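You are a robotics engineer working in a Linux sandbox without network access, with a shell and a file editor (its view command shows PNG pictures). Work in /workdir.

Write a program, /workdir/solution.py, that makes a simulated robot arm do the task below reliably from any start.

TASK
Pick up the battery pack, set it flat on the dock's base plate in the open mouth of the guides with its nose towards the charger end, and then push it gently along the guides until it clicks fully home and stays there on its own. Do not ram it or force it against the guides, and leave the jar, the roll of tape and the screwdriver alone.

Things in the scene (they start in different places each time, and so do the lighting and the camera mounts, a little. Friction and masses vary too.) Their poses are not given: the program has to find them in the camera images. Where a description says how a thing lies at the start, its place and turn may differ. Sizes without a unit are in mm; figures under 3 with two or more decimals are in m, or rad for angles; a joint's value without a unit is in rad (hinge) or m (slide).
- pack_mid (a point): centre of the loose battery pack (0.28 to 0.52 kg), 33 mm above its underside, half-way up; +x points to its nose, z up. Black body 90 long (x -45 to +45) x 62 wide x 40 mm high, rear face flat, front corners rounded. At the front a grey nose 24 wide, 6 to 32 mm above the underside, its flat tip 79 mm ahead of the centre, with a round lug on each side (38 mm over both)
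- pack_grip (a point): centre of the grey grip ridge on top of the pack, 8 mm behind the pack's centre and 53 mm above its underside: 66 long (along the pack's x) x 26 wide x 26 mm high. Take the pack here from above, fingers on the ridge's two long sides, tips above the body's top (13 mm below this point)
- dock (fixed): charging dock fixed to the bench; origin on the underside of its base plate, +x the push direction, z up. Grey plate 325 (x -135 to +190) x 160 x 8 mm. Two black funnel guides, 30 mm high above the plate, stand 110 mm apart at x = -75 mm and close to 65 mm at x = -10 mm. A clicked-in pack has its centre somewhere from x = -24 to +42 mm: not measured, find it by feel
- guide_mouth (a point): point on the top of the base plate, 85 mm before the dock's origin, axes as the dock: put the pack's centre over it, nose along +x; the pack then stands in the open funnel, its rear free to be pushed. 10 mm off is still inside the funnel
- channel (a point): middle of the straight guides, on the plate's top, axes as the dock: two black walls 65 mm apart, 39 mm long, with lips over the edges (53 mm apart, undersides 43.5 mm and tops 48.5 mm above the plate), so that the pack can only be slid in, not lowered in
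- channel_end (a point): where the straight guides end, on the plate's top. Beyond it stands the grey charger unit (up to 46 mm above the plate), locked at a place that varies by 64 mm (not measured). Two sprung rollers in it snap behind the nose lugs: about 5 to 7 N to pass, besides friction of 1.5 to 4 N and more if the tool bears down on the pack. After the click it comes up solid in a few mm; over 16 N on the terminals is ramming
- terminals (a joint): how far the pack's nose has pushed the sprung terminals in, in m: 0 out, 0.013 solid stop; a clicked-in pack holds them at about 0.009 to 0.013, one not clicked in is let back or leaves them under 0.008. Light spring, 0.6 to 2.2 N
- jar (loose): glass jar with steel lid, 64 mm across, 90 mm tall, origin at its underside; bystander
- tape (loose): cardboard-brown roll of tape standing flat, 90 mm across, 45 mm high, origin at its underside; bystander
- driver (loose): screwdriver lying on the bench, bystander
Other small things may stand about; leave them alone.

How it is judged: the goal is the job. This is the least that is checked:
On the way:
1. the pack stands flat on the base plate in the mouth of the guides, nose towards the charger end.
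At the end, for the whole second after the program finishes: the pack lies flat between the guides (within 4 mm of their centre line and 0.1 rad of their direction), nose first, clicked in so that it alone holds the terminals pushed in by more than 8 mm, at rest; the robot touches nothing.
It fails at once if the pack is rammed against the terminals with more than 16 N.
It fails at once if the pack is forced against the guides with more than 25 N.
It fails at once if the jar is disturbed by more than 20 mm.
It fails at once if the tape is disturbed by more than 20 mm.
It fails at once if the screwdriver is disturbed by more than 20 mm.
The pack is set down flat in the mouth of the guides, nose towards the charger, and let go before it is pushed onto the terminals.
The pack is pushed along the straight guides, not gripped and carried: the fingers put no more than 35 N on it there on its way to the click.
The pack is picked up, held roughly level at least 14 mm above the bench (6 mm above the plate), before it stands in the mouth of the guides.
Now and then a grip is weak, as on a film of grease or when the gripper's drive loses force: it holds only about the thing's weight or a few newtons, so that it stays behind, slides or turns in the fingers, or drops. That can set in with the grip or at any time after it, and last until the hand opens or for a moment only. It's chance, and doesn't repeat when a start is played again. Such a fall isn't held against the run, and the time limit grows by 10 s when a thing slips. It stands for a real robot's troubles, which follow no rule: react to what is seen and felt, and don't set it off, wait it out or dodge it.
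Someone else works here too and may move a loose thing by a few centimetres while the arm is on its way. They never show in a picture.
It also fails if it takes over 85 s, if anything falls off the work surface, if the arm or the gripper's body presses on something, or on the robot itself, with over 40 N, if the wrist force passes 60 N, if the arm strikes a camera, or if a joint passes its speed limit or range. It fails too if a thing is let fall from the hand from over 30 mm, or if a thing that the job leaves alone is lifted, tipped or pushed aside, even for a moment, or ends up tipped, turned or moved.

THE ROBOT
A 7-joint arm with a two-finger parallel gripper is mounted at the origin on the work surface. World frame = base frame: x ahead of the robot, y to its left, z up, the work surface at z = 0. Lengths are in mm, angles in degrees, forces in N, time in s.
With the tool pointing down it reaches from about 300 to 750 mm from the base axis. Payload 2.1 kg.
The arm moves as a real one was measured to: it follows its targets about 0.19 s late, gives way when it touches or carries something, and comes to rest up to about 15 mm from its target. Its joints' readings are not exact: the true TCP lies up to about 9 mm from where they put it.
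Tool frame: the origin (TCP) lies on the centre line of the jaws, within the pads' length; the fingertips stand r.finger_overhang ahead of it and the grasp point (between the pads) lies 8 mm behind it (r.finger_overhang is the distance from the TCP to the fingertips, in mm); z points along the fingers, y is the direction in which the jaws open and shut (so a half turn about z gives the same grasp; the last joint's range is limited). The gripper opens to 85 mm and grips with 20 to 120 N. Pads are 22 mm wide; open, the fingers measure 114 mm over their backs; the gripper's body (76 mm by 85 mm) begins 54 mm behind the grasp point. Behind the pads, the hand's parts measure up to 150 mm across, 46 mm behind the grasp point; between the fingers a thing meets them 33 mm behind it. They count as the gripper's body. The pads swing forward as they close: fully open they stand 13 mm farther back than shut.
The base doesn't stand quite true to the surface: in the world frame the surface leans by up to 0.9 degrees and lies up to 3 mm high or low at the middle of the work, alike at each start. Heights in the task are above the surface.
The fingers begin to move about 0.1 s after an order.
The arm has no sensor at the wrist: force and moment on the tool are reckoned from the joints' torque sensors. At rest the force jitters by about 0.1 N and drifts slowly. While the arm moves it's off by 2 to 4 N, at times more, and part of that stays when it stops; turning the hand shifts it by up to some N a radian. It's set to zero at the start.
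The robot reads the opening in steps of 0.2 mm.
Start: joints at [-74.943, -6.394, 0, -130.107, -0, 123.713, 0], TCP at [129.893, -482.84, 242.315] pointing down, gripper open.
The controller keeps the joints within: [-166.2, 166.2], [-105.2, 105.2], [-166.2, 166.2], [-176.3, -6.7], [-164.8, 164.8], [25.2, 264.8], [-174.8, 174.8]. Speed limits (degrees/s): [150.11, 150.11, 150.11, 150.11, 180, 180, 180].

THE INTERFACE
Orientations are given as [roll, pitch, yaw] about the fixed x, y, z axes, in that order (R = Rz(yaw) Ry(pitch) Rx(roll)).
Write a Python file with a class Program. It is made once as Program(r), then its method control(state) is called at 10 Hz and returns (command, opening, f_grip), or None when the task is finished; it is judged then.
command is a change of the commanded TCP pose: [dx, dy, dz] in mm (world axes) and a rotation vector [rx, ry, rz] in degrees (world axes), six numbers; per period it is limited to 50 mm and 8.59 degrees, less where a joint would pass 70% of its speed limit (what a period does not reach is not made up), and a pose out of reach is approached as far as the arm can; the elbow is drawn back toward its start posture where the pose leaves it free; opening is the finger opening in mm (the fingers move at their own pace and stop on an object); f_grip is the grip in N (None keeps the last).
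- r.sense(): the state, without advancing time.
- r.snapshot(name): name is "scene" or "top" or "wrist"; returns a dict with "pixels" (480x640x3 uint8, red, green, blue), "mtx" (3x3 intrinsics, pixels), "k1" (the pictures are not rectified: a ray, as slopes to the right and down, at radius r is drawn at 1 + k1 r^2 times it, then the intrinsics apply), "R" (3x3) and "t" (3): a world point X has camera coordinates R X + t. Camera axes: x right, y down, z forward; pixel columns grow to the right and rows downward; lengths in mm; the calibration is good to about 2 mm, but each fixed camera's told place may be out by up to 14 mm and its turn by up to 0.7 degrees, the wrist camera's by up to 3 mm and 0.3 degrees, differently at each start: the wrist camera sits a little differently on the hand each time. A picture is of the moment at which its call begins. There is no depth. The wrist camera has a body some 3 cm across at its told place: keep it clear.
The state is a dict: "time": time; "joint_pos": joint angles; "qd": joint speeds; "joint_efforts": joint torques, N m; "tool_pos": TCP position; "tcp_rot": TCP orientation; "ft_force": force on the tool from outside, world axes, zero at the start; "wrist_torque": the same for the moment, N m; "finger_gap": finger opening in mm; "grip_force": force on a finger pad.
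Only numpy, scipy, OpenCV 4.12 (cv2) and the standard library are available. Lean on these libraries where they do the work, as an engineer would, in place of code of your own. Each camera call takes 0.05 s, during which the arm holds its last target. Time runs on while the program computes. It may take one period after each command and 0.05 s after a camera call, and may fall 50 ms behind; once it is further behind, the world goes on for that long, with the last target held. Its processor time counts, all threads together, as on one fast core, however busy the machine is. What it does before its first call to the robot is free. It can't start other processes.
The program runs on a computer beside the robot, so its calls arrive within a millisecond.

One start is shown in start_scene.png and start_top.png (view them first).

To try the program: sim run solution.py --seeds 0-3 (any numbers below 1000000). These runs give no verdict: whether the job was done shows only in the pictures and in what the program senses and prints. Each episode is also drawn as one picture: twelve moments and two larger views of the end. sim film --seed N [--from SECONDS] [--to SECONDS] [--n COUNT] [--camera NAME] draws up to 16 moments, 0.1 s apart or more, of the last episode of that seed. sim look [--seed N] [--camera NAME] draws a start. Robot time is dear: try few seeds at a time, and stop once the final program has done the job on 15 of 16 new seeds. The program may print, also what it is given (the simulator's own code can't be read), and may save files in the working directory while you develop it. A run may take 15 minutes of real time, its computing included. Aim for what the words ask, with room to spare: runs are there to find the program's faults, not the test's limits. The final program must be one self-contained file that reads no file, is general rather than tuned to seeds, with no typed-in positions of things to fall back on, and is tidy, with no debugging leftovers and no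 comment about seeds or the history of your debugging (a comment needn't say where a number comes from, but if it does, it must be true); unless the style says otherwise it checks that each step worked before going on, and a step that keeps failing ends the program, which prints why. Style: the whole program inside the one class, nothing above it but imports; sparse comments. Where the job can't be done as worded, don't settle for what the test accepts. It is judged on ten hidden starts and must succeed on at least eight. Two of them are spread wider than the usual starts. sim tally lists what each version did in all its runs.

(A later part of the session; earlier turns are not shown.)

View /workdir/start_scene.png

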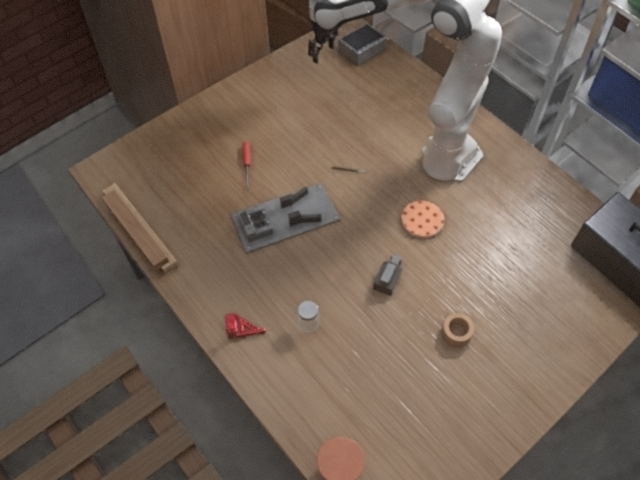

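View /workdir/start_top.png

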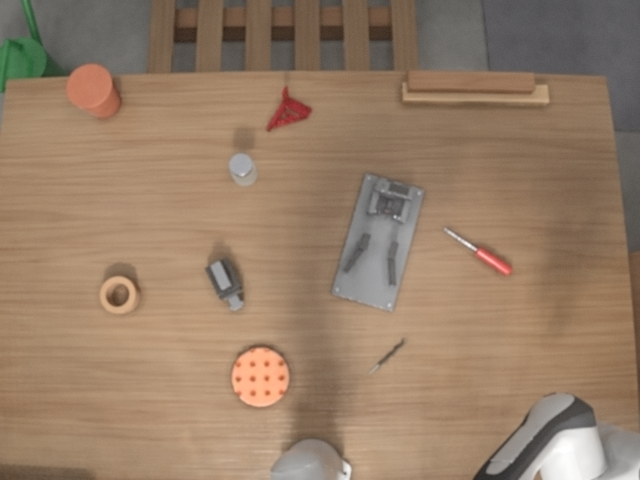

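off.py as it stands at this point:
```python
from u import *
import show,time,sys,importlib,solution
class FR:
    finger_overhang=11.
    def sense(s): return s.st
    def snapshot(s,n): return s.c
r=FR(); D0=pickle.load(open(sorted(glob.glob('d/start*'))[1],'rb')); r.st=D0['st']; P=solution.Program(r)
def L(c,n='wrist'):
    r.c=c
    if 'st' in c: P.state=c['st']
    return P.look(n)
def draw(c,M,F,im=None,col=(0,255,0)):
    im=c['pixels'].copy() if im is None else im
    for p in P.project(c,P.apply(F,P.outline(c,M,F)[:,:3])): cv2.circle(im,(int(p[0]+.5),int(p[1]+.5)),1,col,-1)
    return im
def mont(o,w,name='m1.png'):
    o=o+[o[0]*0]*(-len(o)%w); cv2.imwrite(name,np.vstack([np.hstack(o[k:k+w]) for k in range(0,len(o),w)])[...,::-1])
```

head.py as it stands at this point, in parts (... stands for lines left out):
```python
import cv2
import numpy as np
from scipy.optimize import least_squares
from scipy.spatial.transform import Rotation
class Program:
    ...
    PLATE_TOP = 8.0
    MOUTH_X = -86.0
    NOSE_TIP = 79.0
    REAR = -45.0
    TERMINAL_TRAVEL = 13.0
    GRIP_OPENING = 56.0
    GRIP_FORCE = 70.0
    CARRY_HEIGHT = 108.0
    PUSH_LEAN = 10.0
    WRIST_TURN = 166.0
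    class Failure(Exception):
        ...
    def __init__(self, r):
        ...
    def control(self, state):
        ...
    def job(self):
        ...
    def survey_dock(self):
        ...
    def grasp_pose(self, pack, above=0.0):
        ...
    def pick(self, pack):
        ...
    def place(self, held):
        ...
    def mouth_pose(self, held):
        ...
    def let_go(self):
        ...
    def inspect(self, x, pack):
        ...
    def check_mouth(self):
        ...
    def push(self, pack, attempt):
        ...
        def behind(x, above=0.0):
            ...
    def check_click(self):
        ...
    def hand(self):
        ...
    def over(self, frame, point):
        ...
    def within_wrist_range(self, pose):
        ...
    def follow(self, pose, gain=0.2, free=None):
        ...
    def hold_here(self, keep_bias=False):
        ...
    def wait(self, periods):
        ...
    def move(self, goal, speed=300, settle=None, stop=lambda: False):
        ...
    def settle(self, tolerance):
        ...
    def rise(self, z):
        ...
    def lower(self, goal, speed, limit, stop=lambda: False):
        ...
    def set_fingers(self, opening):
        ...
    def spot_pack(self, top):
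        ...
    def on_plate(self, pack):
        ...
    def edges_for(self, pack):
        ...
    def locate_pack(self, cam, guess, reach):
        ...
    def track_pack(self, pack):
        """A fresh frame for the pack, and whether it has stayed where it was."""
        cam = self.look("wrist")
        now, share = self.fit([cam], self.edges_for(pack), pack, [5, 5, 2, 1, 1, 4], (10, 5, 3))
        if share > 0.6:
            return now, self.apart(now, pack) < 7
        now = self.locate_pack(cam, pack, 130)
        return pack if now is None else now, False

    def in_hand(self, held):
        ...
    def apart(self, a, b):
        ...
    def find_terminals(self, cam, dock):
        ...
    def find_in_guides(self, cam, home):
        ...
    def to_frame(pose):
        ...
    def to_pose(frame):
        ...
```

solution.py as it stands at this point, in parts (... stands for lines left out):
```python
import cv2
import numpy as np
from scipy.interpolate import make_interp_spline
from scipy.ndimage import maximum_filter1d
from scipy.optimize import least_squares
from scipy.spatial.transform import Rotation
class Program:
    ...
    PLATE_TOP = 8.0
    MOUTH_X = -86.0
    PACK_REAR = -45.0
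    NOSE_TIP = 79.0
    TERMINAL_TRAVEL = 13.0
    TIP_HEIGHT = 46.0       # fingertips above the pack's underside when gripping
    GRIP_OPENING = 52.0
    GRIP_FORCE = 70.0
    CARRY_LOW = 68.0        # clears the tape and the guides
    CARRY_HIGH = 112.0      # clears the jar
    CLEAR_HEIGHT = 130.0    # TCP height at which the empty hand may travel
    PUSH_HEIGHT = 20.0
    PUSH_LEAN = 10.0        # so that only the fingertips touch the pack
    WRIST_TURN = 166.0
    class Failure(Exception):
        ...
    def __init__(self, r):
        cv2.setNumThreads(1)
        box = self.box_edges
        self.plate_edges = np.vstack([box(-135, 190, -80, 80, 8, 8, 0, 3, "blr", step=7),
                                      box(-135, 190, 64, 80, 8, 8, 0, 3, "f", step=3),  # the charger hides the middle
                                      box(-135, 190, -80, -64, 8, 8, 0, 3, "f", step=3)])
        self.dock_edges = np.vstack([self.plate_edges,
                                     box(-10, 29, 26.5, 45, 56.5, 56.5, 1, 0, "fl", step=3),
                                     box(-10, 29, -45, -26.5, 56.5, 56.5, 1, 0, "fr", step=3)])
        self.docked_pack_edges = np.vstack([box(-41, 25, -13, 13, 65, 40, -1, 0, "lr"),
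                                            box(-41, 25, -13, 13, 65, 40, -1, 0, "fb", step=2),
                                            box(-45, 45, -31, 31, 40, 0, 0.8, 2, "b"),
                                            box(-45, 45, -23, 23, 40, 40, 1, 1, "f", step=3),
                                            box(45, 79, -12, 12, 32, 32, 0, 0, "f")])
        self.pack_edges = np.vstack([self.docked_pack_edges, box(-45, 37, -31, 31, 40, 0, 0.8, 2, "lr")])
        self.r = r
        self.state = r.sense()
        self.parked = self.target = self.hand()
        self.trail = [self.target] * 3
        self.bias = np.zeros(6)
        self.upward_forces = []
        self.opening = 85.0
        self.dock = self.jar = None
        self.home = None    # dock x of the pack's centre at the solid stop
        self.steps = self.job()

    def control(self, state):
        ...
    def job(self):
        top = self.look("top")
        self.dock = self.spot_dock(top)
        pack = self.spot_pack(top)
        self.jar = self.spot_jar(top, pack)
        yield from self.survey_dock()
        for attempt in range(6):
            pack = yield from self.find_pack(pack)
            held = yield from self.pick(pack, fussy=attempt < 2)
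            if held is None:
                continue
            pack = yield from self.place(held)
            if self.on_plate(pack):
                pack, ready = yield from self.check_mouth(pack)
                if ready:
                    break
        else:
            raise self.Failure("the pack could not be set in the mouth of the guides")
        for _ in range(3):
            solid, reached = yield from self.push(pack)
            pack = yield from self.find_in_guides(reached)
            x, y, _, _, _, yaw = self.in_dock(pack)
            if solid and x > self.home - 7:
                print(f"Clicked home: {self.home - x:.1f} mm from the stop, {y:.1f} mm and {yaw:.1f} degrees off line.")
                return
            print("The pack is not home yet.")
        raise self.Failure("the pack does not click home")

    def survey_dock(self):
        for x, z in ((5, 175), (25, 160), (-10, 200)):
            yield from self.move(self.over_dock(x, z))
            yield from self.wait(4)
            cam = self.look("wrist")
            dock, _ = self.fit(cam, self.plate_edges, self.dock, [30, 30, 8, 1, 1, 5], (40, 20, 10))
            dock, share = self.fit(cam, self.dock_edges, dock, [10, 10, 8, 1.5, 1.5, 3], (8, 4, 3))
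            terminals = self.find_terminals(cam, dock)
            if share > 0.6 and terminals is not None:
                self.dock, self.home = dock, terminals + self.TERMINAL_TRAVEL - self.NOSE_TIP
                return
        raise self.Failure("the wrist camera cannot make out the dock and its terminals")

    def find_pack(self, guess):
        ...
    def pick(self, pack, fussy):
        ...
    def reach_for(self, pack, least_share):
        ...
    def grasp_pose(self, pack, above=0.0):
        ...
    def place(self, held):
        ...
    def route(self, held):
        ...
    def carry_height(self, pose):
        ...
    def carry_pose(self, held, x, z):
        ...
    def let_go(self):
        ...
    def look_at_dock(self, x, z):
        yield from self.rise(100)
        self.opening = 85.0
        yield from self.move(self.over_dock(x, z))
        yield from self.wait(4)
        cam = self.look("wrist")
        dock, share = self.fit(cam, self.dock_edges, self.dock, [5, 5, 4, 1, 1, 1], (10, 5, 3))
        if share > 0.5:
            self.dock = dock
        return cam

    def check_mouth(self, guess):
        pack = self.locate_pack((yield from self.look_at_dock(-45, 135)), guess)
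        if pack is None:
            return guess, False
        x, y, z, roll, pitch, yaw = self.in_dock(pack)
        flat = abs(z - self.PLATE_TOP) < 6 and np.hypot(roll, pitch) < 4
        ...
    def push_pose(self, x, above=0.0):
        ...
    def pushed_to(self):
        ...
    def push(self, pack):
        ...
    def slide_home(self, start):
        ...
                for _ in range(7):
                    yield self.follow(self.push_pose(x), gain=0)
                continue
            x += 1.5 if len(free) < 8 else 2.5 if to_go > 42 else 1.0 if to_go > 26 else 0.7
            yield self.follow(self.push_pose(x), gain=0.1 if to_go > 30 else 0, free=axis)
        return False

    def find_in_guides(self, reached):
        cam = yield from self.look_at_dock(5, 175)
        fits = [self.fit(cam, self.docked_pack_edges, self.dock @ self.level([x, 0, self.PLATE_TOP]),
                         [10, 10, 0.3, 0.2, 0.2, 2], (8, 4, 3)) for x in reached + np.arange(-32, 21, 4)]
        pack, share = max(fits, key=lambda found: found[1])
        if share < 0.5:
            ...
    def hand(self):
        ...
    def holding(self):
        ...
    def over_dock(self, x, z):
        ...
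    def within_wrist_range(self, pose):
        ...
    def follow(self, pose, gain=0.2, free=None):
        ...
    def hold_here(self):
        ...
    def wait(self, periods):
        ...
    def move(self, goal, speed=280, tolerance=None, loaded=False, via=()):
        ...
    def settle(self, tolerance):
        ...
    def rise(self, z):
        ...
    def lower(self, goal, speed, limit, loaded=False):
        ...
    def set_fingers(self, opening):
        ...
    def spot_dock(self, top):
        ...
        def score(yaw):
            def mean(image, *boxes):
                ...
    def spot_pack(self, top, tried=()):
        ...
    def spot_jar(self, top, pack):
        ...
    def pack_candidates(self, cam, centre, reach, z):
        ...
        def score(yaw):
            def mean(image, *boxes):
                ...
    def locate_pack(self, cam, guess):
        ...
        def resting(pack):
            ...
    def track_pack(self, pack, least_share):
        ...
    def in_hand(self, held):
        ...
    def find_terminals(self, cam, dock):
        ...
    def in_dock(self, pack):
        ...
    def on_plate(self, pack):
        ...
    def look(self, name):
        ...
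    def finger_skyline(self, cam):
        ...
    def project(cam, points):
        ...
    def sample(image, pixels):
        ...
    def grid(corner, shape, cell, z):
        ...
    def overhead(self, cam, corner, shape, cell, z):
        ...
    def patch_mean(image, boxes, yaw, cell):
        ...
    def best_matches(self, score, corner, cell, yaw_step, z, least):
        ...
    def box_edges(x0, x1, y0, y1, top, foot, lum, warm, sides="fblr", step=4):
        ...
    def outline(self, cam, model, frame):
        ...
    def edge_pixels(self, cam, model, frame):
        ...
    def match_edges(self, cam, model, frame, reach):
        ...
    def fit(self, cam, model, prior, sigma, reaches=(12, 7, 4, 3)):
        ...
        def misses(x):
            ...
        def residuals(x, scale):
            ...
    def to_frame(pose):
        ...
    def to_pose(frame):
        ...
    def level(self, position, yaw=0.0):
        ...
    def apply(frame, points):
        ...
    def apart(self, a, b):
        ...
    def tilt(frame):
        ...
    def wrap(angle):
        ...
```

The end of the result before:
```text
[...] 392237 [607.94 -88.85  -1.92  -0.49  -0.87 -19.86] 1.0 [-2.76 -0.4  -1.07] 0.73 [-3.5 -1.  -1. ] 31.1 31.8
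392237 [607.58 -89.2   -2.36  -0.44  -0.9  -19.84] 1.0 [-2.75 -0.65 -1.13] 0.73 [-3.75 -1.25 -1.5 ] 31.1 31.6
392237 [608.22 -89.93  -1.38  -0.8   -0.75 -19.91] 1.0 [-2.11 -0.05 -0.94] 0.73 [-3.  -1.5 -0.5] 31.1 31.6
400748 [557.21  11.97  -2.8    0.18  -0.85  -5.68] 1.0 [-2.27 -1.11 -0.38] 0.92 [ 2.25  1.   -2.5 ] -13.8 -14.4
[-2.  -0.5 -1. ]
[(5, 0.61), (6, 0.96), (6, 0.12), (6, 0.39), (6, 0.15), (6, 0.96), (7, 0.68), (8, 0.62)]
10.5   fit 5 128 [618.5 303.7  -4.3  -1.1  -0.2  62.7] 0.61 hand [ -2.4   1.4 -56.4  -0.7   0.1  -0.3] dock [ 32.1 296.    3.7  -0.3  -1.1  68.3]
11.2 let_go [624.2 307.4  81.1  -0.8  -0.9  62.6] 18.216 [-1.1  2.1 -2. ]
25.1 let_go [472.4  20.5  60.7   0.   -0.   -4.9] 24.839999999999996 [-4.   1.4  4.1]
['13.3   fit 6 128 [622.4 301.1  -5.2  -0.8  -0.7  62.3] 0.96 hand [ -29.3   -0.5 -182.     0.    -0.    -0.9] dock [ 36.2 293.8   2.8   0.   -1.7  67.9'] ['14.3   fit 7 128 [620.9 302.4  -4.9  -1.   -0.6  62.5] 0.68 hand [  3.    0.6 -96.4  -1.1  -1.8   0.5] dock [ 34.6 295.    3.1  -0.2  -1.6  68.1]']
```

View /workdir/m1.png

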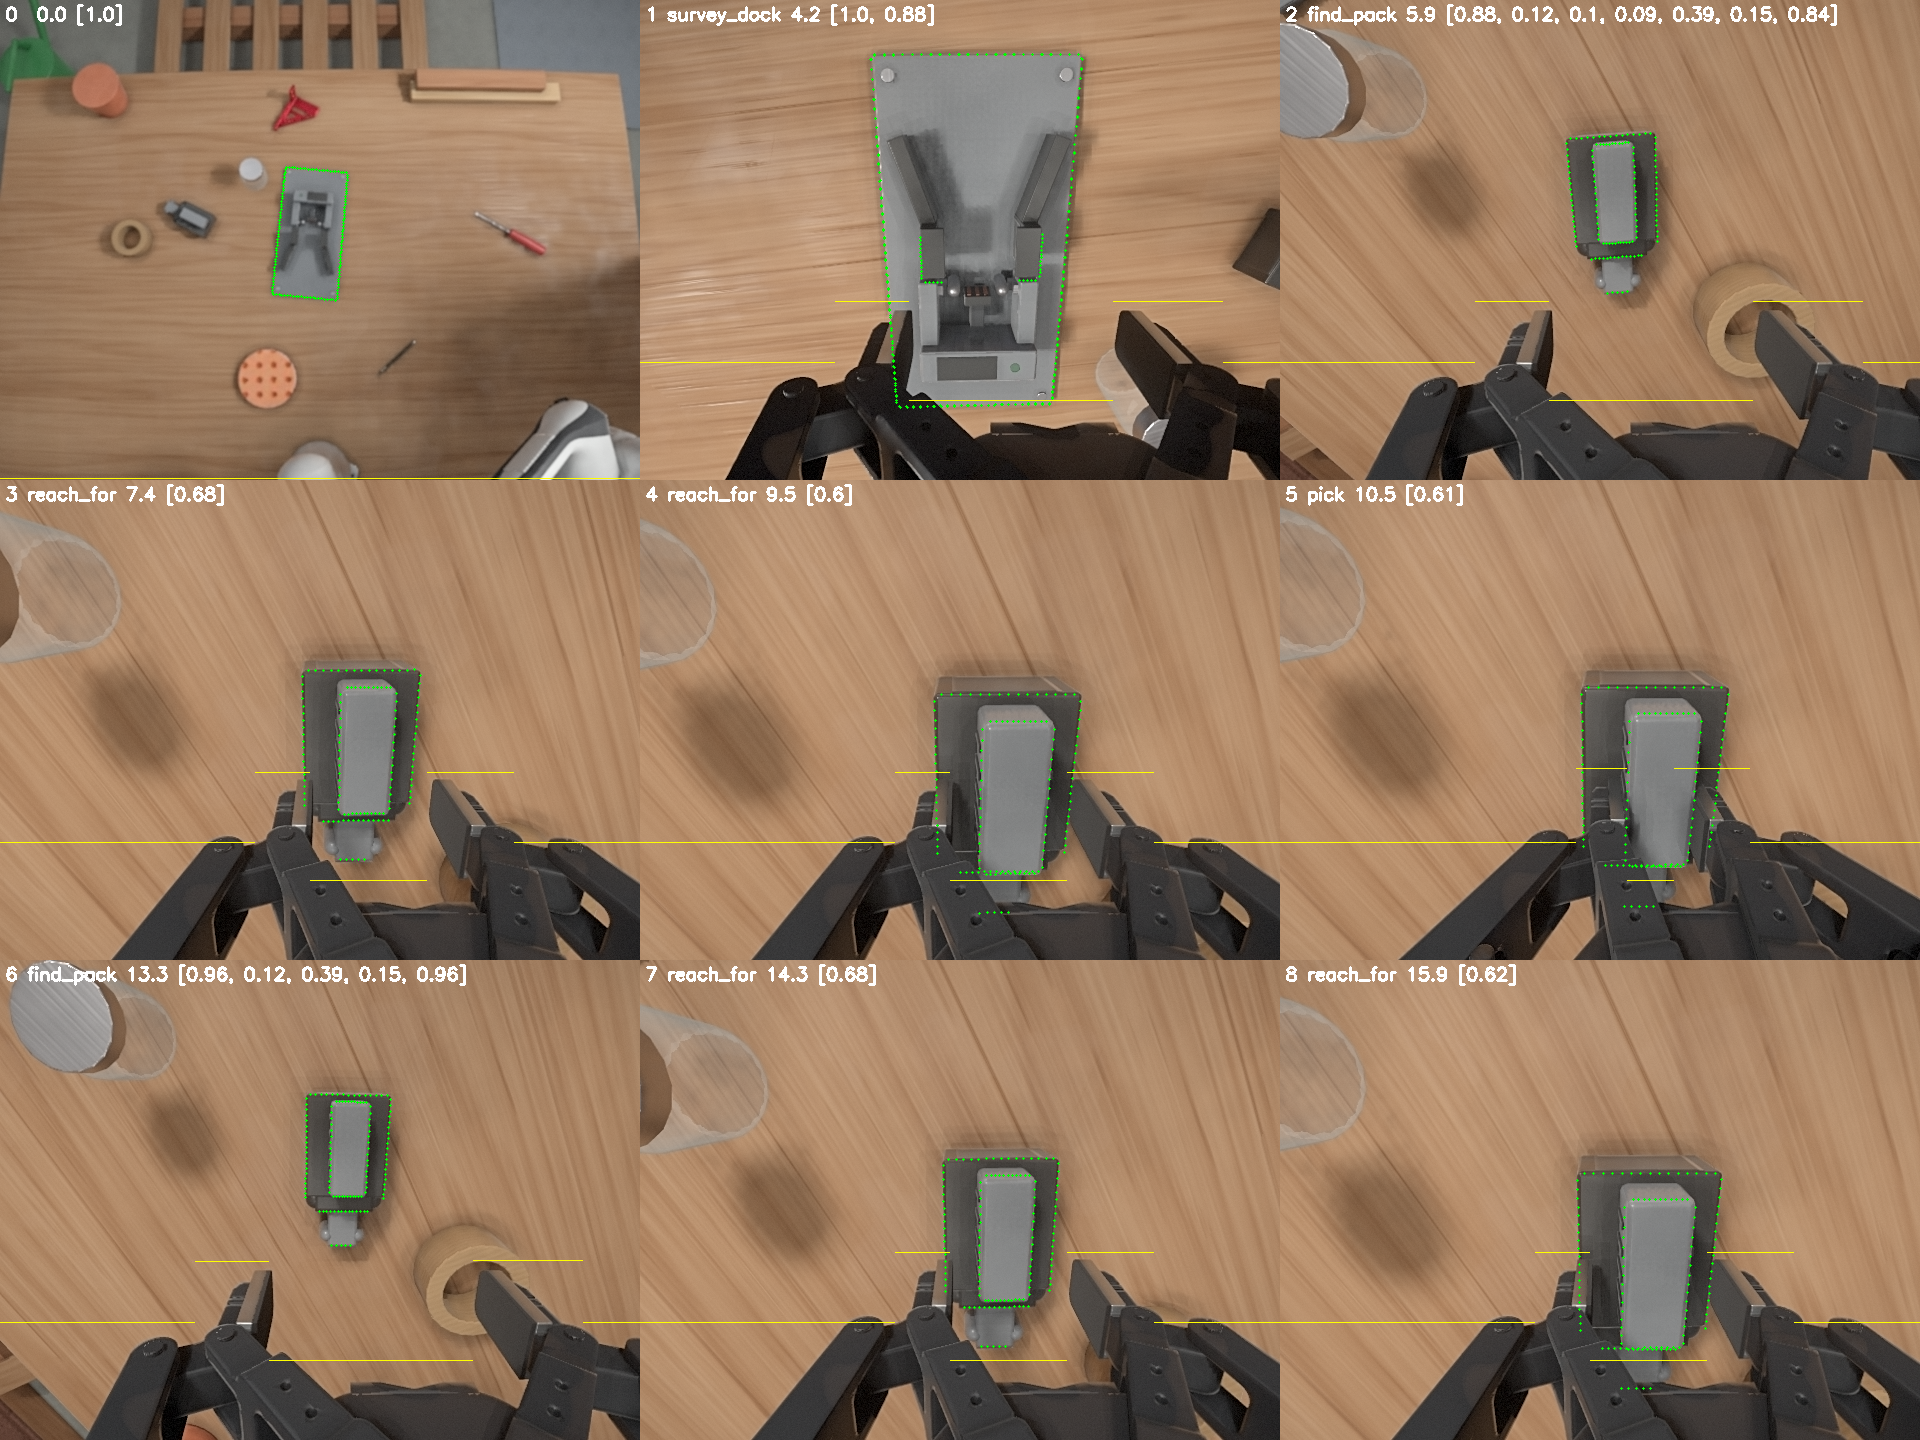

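```bash
cd /workdir; python3 - <<'E'
s=open('solution.py').read()
def rep(a,b,new):
    global s
    i=s.index(a); j=s.index(b,i); s=s[:i]+new+s[j:]
def sub(a,b):
    global s
    assert a in s,a
    s=s.replace(a,b)
rep("        self.dock_edges = np","        self.docked_pack_edges =","")
sub("self.fit(cam, self.dock_edges, dock, [10, 10, 8, 1.5, 1.5, 3], (8, 4, 3))","self.fit(cam, self.plate_edges, dock, [10, 10, 8, 2, 2, 3], (6, 3, 3))")
sub("if share > 0.6 and terminals","if share > 0.7 and self.tilt(dock) < 3 and terminals")
sub("self.fit(cam, self.dock_edges, self.dock, [5, 5, 4, 1, 1, 1], (10, 5, 3))","self.fit(cam, self.plate_edges, self.dock, [5, 5, 4, 0.4, 0.4, 1], (10, 5, 3))")
sub('''        if share > 0.5:
            self.dock = dock''','''        if share > 0.6:
            self.dock = dock''')
sub('''print(f"Clicked home: {self.home - x:.1f} mm from the stop, {y:.1f} mm and {yaw:.1f} degrees off line.")''','''print(f"Clicked home: {x - self.home:+.1f} mm along, {y:+.1f} mm across, {yaw:+.1f} degrees.")''')
open('solution.py','w').write(s)
E
cat > t10.py <<'E'
from off import *
for f in sorted(glob.glob('d/run_*'))[5:]:
    D=pickle.load(open(f,'rb')); d0=P.spot_dock(L(D['ims'][0],'top')); c=L(D['ims'][1])
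    F,q=P.fit(c,P.plate_edges,d0,[30,30,8,1,1,5],(40,20,10)); P.dock,q=P.fit(c,P.plate_edges,F,[10,10,8,2,2,3],(6,3,3)); home=P.find_terminals(c,P.dock)-66; out=[f[-10:-4],round(q,2)]
    for im in D['ims']:
        if im['phase'] not in('check_mouth','find_in_guides'): continue
        c=L(im); F,q=P.fit(c,P.plate_edges,P.dock,[5,5,4,.4,.4,1],(10,5,3)); out+=['|',round(q,2),P.in_dock(F)[:3].round(1)]
        if q>.6: P.dock=F
        if im['phase']=='check_mouth':
            p=P.locate_pack(c,P.dock@P.level([-86,0,8])); out.append(None if p is None else P.in_dock(p).round(1))
        else:
            p,s=max([P.fit(c,P.docked_pack_edges,P.dock@P.level([x,0,8]),[10,10,.3,.2,.2,2],(8,4,3)) for x in home+np.arange(-32,21,4)],key=lambda a:a[1]); out+=[round(s,2),round(P.in_dock(p)[0]-home,1),round(P.in_dock(p)[1],1)]
    print(*out)
for k in ('400748','141075','014444'):
    Lg=show.load(k)['log']; i=[j for j,l in enumerate(Lg) if l['phase']=='let_go'][0]
    print(k,[(round(l['hand'][2]),round(l['finger_gap'],1),round(l['grip_force']),round(l['ft_force'][2],1)) for l in Lg[i-9:i+1]])
E
python3 t10.py | sed 's/np.float64//g'
```

```text
704745 1.0 | 0.96 [-0.5  0.6  0.7] [-84.9  -0.6   8.1  -0.4  -0.1  -0.1] | 0.2 [ 0.6 -3.  -1.4] 0.91 -3.3 -1.6
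707982 1.0 | 1.0 [-1.   0.6  1.1] [-84.   -0.1   7.5   0.4  -0.    1.9] | 0.0 [-0.  -1.2 -1. ] 0.93 -1.9 -1.6
709985 1.0 | 1.0 [-0.9  1.6 -0. ] [-84.2  -3.2   7.    0.2   0.4   2.4] | 0.2 [-0.4 -2.3 -1.2] 0.86 -0.4 -1.9
712143 1.0 | 1.0 [-0.8  0.5  0.7] [-84.6  -0.6   6.5   0.1   0.1   0.6] | 0.0 [ 0.  -1.1 -0.8] 0.93 -1.8 -0.5
809656 0.96 | 0.96 [-0.8  1.1  0.7] None
812063 1.0 | 0.96 [-0.8  1.   0.8] [-85.7  -3.3   7.3  -0.4   0.3  -0.1] | 1.0 [ 0.8 -2.3 -0.4] 0.79 -1.6 1.1
812495 1.0 | 1.0 [-0.6  0.2  1.1] [-83.6  -1.5   6.9  -0.3   0.2  -0.6] | 1.0 [ 0.5 -1.2 -0.4] 0.86 -2.0 0.8
990543 1.0 | 1.0 [-0.9  0.8  0.3] [-84.5  -3.    7.2  -0.2   0.3   0.1] | 1.0 [ 0.5 -1.9 -0.3] 0.66 -19.0 1.0 | 1.0 [-0.  -0.  -0.1] 0.91 -1.6 1.0
999999 1.0 | 1.0 [-0.5  1.   0.4] [-83.   -2.    8.1   0.    0.3  -0.1] | 1.0 [ 0.8 -2.  -0.1] 0.74 -18.6 -0.0 | 0.97 [-0.1 -0.1 -0.1] 0.89 -1.3 0.6
014444 1.0 | 1.0 [-0.4  1.3  0.8] [-85.8  -3.    7.5   0.1   0.1   0.8] | 1.0 [-0.1 -1.9 -0.5] 0.89 -19.7 -1.8 | 1.0 [ 0.   0.1 -0. ] 0.96 -2.9 -0.4
118005 1.0 | 1.0 [-0.3  0.7  0.1] [-83.8  -2.9   7.1   0.2  -0.2  -0.3] | 1.0 [ 0.1 -1.5 -0.2] 0.8 -2.5 0.2
122346 1.0 | 1.0 [-0.9  0.8  0.2] [-84.8  -2.7   7.9   0.5   0.2   0.1] | 1.0 [ 0.6 -1.8 -0.1] 0.7 -0.8 0.3
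122956 1.0 | 1.0 [-0.6  0.2  1.1] [-83.7  -1.5   7.1  -0.1   0.2  -0.1] | 1.0 [ 0.8 -1.5 -0.6] 0.85 -2.0 -0.1
141075 1.0 | 1.0 [-0.7  0.7  0.4] [-84.3  -2.    8.2  -0.2   0.5  -0.4] | 1.0 [ 0.3 -1.7 -0.1] 0.83 -2.0 1.1
194959 1.0 | 0.96 [-0.9  1.6  0. ] [-86.2  -3.7   6.6   0.    0.2 -10. ] | 1.0 [-0. -0.  0.] [-85.7  -1.4   6.4   0.3   0.2   1. ] | 1.0 [ 0.8 -2.2 -0.4] 0.66 -0.4 0.6
389978 1.0 | 1.0 [-0.7  0.6  0.7] [-82.7  -1.5   6.8  -0.4  -0.3  -1.7] | 0.97 [ 0.8 -1.4  0.1] 0.89 -2.0 0.8
392237 1.0 | 1.0 [-1.   0.6  0.5] [-82.6  -1.8   7.    0.4  -0.2  -0. ] | 0.87 [ 0.8 -1.8 -0. ] 0.8 -1.0 0.4
400748 1.0 | 1.0 [-0.6  0.7  0.4] [-83.5  -1.4   7.8  -0.7  -0.2   0.7] | 0.93 [ 0.6 -1.6 -0.3] 0.88 -2.4 1.3
400748 [(52, 24.8, 73, (1.6)), (52, 24.8, 73, (1.7)), (52, 25.5, 33, (2.1)), (52, 25.7, 17, (0.8)), (52, 25.7, 17, (1.1)), (52, 25.7, 17, (-1.3)), (54, 25.7, 16, (-3.2)), (60, 25.7, 13, (-3.0)), (70, 25.5, 14, (-2.2)), (81, 18.2, 0, (-2.0))]
141075 [(52, 24.8, 73, (5.3)), (52, 25.5, 30, (2.7)), (52, 25.9, 12, (1.7)), (52, 25.9, 12, (1.9)), (52, 25.9, 12, (1.7)), (52, 25.9, 12, (-0.6)), (54, 25.9, 11, (-1.7)), (60, 25.9, 9, (-0.9)), (71, 25.7, 10, (-0.4)), (81, 17.6, 0, (1.0))]
014444 [(53, 27.1, 0, (-0.5)), (53, 24.6, 72, (1.7)), (53, 24.6, 72, (2.7)), (53, 24.6, 72, (3.4)), (53, 25.3, 36, (0.7)), (53, 25.5, 34, (-1.5)), (55, 25.5, 33, (-4.5)), (60, 25.3, 28, (-3.9)), (70, 25.3, 21, (-3.3)), (81, 16.4, 0, (-2.0))]
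```

```bash
cd /workdir; sim run solution.py --seeds 7000-7007 | grep -v -e printed: | tee f1.txt | grep -v drawn
```

```text
seed 7000: ran (34.53 s, 1.43 s of it while the program computed)
  peaks (forces smoothed over 0.04 s; joint_speed as a share of its limit): {'wrist_N': 9.94, 'joint_speed': 0.37}
    Clicked home: -2.4 mm along, -0.1 mm across, +0.0 degrees.
seed 7001: ran (37.44 s, 2.14 s of it while the program computed)
  peaks (forces smoothed over 0.04 s; joint_speed as a share of its limit): {'wrist_N': 7.63, 'joint_speed': 0.38}
    Clicked home: -1.5 mm along, +2.0 mm across, +0.3 degrees.
seed 7002: ran (47.78 s, 2.17 s of it while the program computed)
  peaks (forces smoothed over 0.04 s; joint_speed as a share of its limit): {'wrist_N': 6.61, 'joint_speed': 0.54}
    The pack slips in the fingers; gripping it afresh.
    Clicked home: -1.0 mm along, +1.8 mm across, +0.3 degrees.
seed 7003: ran (39.98 s, 2.08 s of it while the program computed)
  peaks (forces smoothed over 0.04 s; joint_speed as a share of its limit): {'wrist_N': 7.79, 'joint_speed': 0.41}
    Clicked home: -2.4 mm along, +0.4 mm across, +0.4 degrees.
seed 7004: ran (35.84 s, 2.24 s of it while the program computed)
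  peaks (forces smoothed over 0.04 s; joint_speed as a share of its limit): {'wrist_N': 7.12, 'joint_speed': 0.38}
    Clicked home: -2.0 mm along, +0.3 mm across, +0.2 degrees.
seed 7005: ran (46.25 s, 2.15 s of it while the program computed)
  peaks (forces smoothed over 0.04 s; joint_speed as a share of its limit): {'wrist_N': 7.25, 'joint_speed': 0.5}; upsets: ['pack was moved 30 mm at 5.2 s']
    The pack slips in the fingers; gripping it afresh.
    Clicked home: -2.1 mm along, +1.6 mm across, +0.1 degrees.
seed 7006: ran (36.37 s, 2.07 s of it while the program computed)
  peaks (forces smoothed over 0.04 s; joint_speed as a share of its limit): {'wrist_N': 7.62, 'joint_speed': 0.35}
    Clicked home: -2.0 mm along, +1.4 mm across, +0.1 degrees.
seed 7007: ran (38.49 s, 1.79 s of it while the program computed)
  peaks (forces smoothed over 0.04 s; joint_speed as a share of its limit): {'wrist_N': 7.27, 'joint_speed': 0.35}; upsets: ['pack was moved 20 mm at 5.2 s']
    Clicked home: -1.2 mm along, +0.3 mm across, -0.1 degrees.
8 run
```

```bash
cd /workdir; sim run solution.py --seeds 7008-7015 | grep -v -e printed: | tee f2.txt | grep -v drawn; python3 - <<'E'
import re,cv2,numpy as np
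ps=re.findall(r'picture: (\S+)',open('f1.txt').read()+open('f2.txt').read())
o=[cv2.resize(cv2.imread(p)[675+130:675+400,190:450],None,fx=1.8,fy=1.8,interpolation=cv2.INTER_CUBIC) for p in ps]
cv2.imwrite('m1.png',np.vstack([np.hstack(o[k:k+4]) for k in range(0,16,4)]))
E
sim tally
```

View /workdir/m1.png

```text
seed 7008: ran (36.13 s, 2.13 s of it while the program computed)
  peaks (forces smoothed over 0.04 s; joint_speed as a share of its limit): {'wrist_N': 6.68, 'joint_speed': 0.39}
    Clicked home: -1.9 mm along, +0.4 mm across, +0.1 degrees.
seed 7009: ran (37.48 s, 1.97 s of it while the program computed)
  peaks (forces smoothed over 0.04 s; joint_speed as a share of its limit): {'wrist_N': 6.94, 'joint_speed': 0.35}
    Clicked home: -1.4 mm along, +1.2 mm across, -0.3 degrees.
seed 7010: ran (38.79 s, 1.39 s of it while the program computed)
  peaks (forces smoothed over 0.04 s; joint_speed as a share of its limit): {'wrist_N': 7.42, 'joint_speed': 0.36}
    Clicked home: -1.7 mm along, +2.1 mm across, +0.6 degrees.
seed 7011: ran (36.14 s, 2.04 s of it while the program computed)
  peaks (forces smoothed over 0.04 s; joint_speed as a share of its limit): {'wrist_N': 8.57, 'joint_speed': 0.38}; upsets: ['pack was moved 20 mm at 4.8 s']
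    Clicked home: -2.1 mm along, +0.9 mm across, +0.3 degrees.
seed 7012: ran (35.59 s, 2.19 s of it while the program computed)
  peaks (forces smoothed over 0.04 s; joint_speed as a share of its limit): {'wrist_N': 7.84, 'joint_speed': 0.34}
    Clicked home: -2.3 mm along, +0.7 mm across, +0.3 degrees.
seed 7013: ran (45.9 s, 2.1 s of it while the program computed)
  peaks (forces smoothed over 0.04 s; joint_speed as a share of its limit): {'wrist_N': 6.92, 'joint_speed': 0.6}
    The pack slips in the fingers; gripping it afresh.
    Clicked home: -1.4 mm along, +1.0 mm across, -0.1 degrees.
seed 7014: ran (35.65 s, 1.95 s of it while the program computed)
  peaks (forces smoothed over 0.04 s; joint_speed as a share of its limit): {'wrist_N': 7.07, 'joint_speed': 0.35}
    Clicked home: -1.3 mm along, -0.0 mm across, +0.1 degrees.
seed 7015: ran (38.23 s, 2.03 s of it while the program computed)
  peaks (forces smoothed over 0.04 s; joint_speed as a share of its limit): {'wrist_N': 6.96, 'joint_speed': 0.43}; upsets: ['pack was moved 25 mm at 5.4 s']
    Clicked home: -0.5 mm along, +0.4 mm across, -0.4 degrees.
8 run
version 1, p0.py: 2 runs, on seeds 0-1; peak wrist force 0 N, highest fall 0 mm, largest shift of a thing to be left alone 0 mm
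version 2, p1.py: 1 runs, on seeds 0; peak wrist force 1 N, highest fall 0 mm, largest shift of a thing to be left alone 0 mm
version 3, dbg.py: 1 runs, on seeds 0; peak wrist force 15 N, highest fall 0 mm, largest shift of a thing to be left alone 0 mm
version 4, dbg.py: 4 runs, on seeds 1-4; peak wrist force 10 N, highest fall 1 mm, largest shift of a thing to be left alone 0 mm
version 5, dbg.py: 4 runs, on seeds 2-5; peak wrist force 9 N, highest fall 0 mm, largest shift of a thing to be left alone 0 mm
version 6, drop.py: 3 runs, on seeds 6-8; peak wrist force 8 N, highest fall 82 mm, largest shift of a thing to be left alone 0 mm
version 7, drop.py: 3 runs, on seeds 7,9-10; peak wrist force 9 N, highest fall 52 mm, largest shift of a thing to be left alone 0 mm
version 8, dbg.py: 4 runs, on seeds 118,123,126,137; peak wrist force 8 N, highest fall 0 mm, largest shift of a thing to be left alone 0 mm
version 9, w.py: 1 runs, on seeds 3; peak wrist force 12 N, highest fall 0 mm, largest shift of a thing to be left alone 0 mm
version 10, solution.py: 8 runs, on seeds 5000-5007; peak wrist force 9 N, highest fall 0 mm, largest shift of a thing to be left alone 0 mm
version 11, dbg.py: 3 runs, on seeds 5001-5003; peak wrist force 8 N, highest fall 0 mm, largest shift of a thing to be left alone 0 mm
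version 12, solution.py as it stands: 16 runs, on seeds 7000-7015; peak wrist force 10 N, highest fall 0 mm, largest shift of a thing to be left alone 0 mm
```

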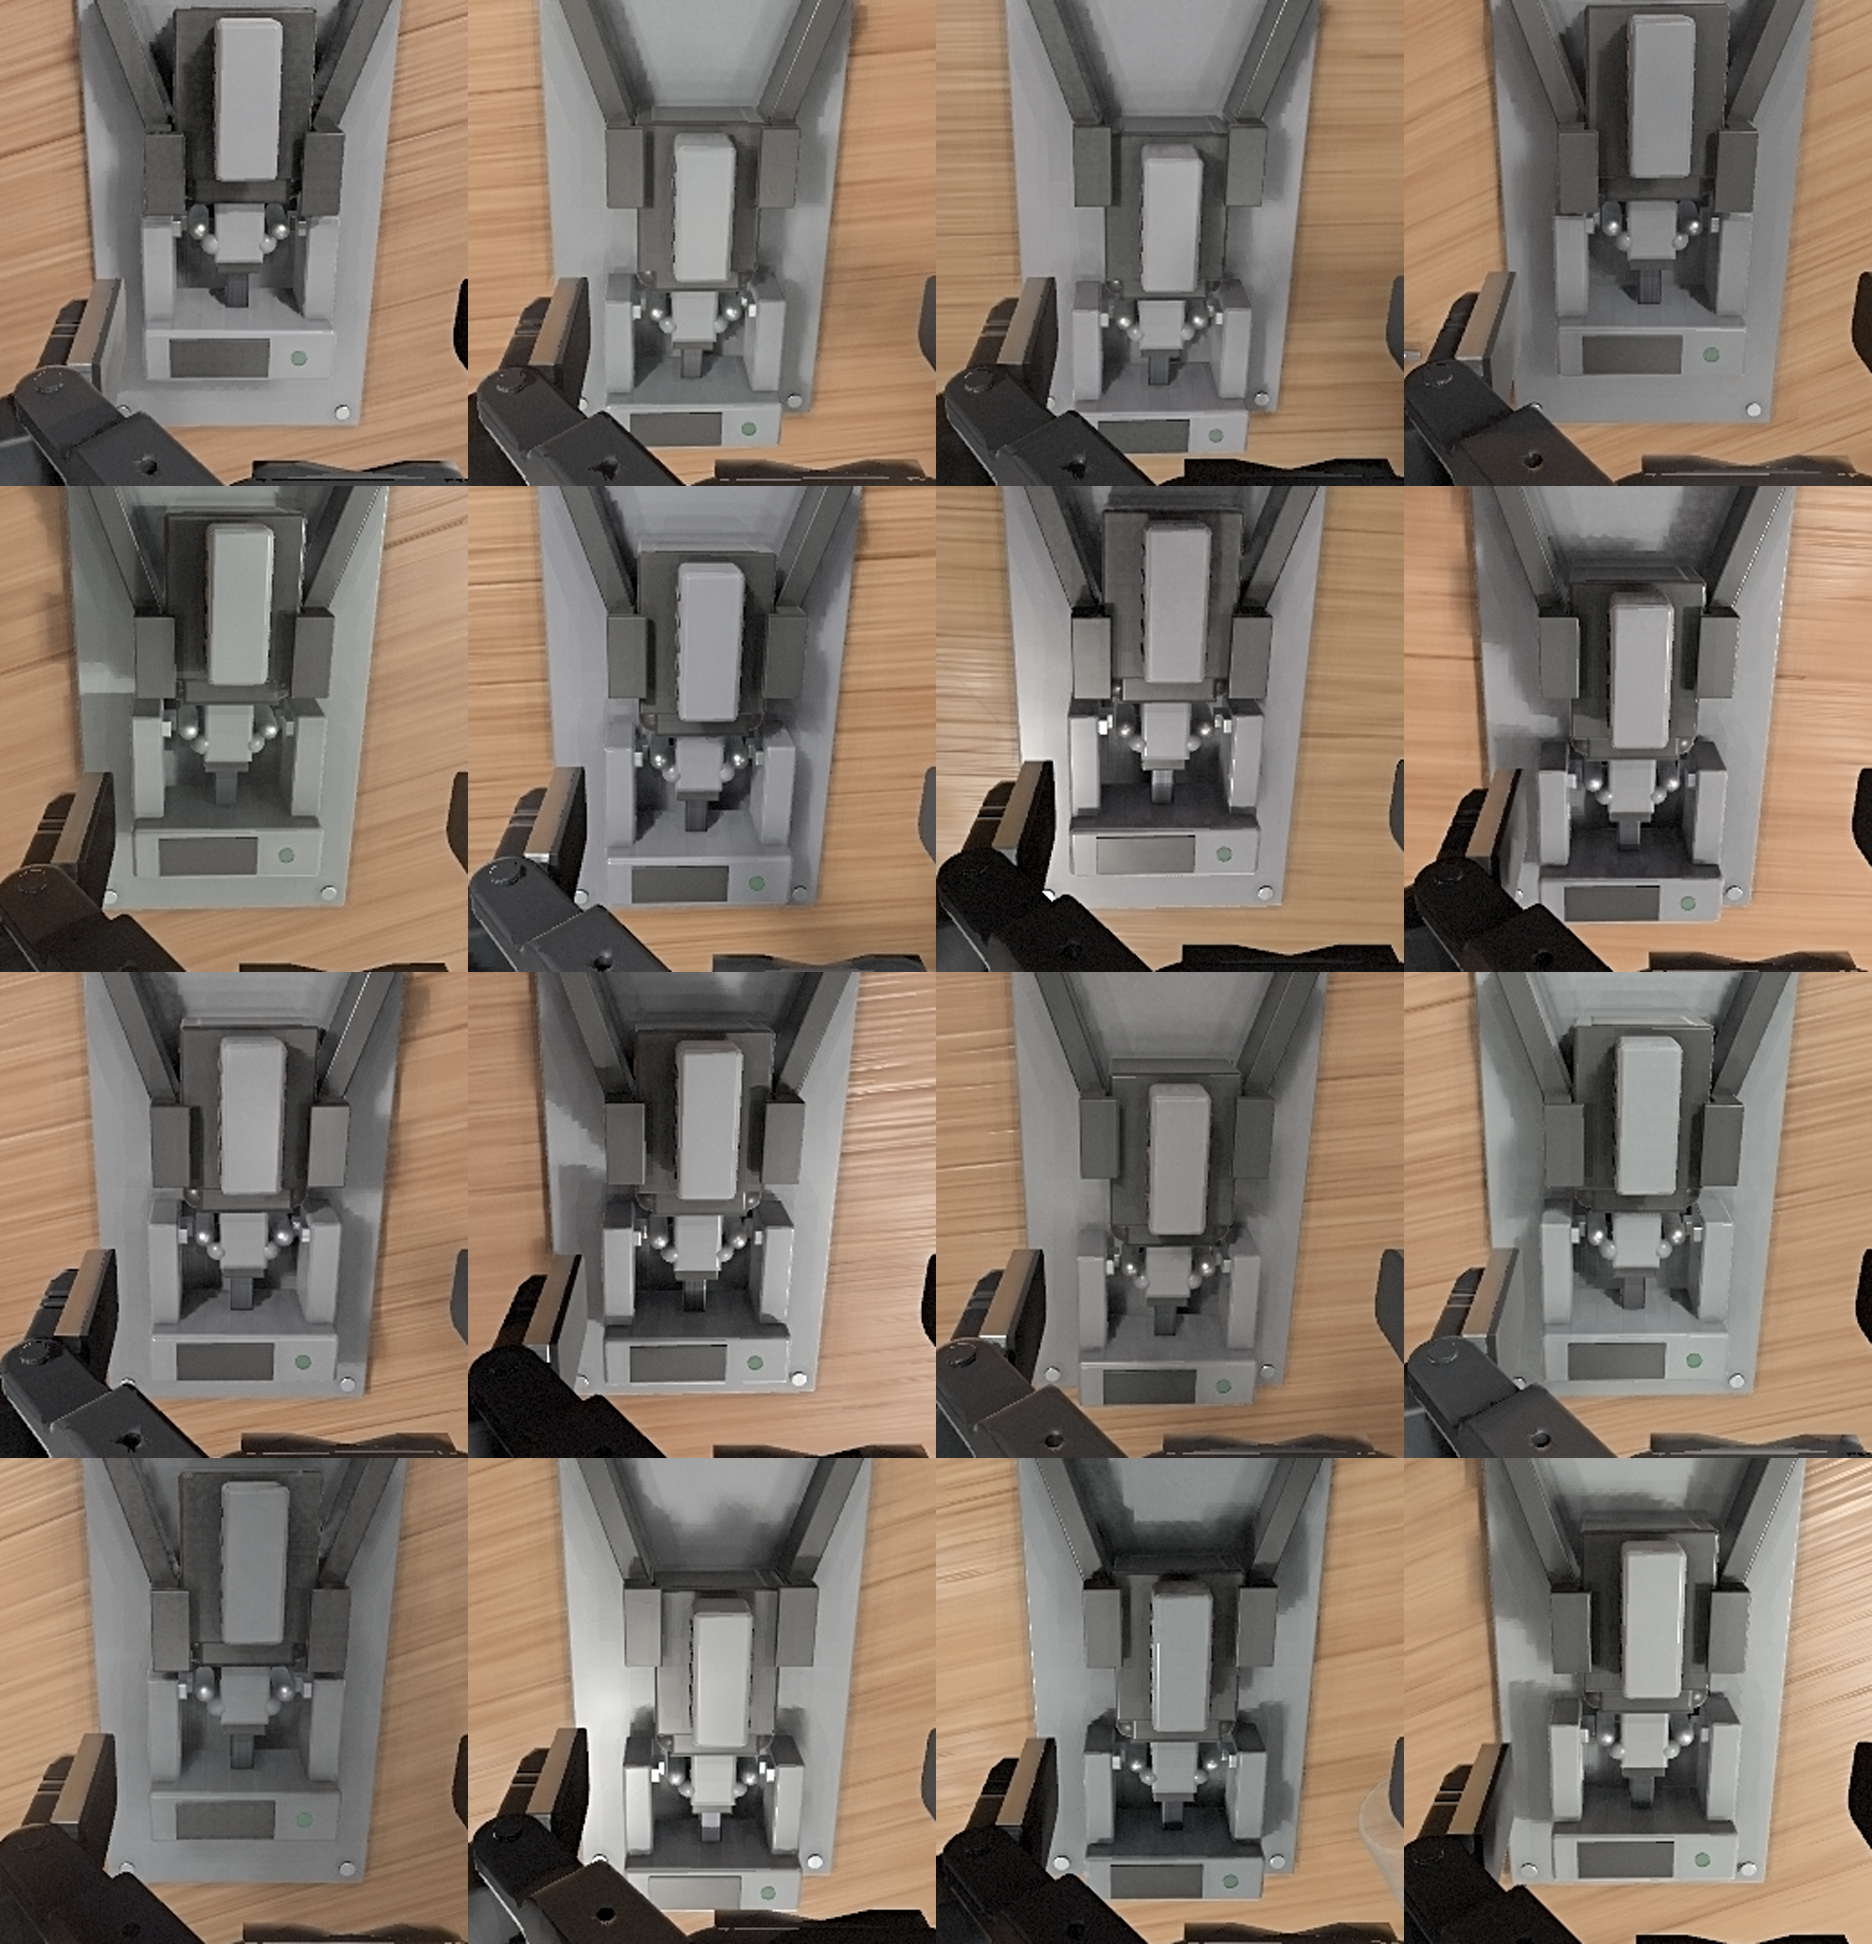

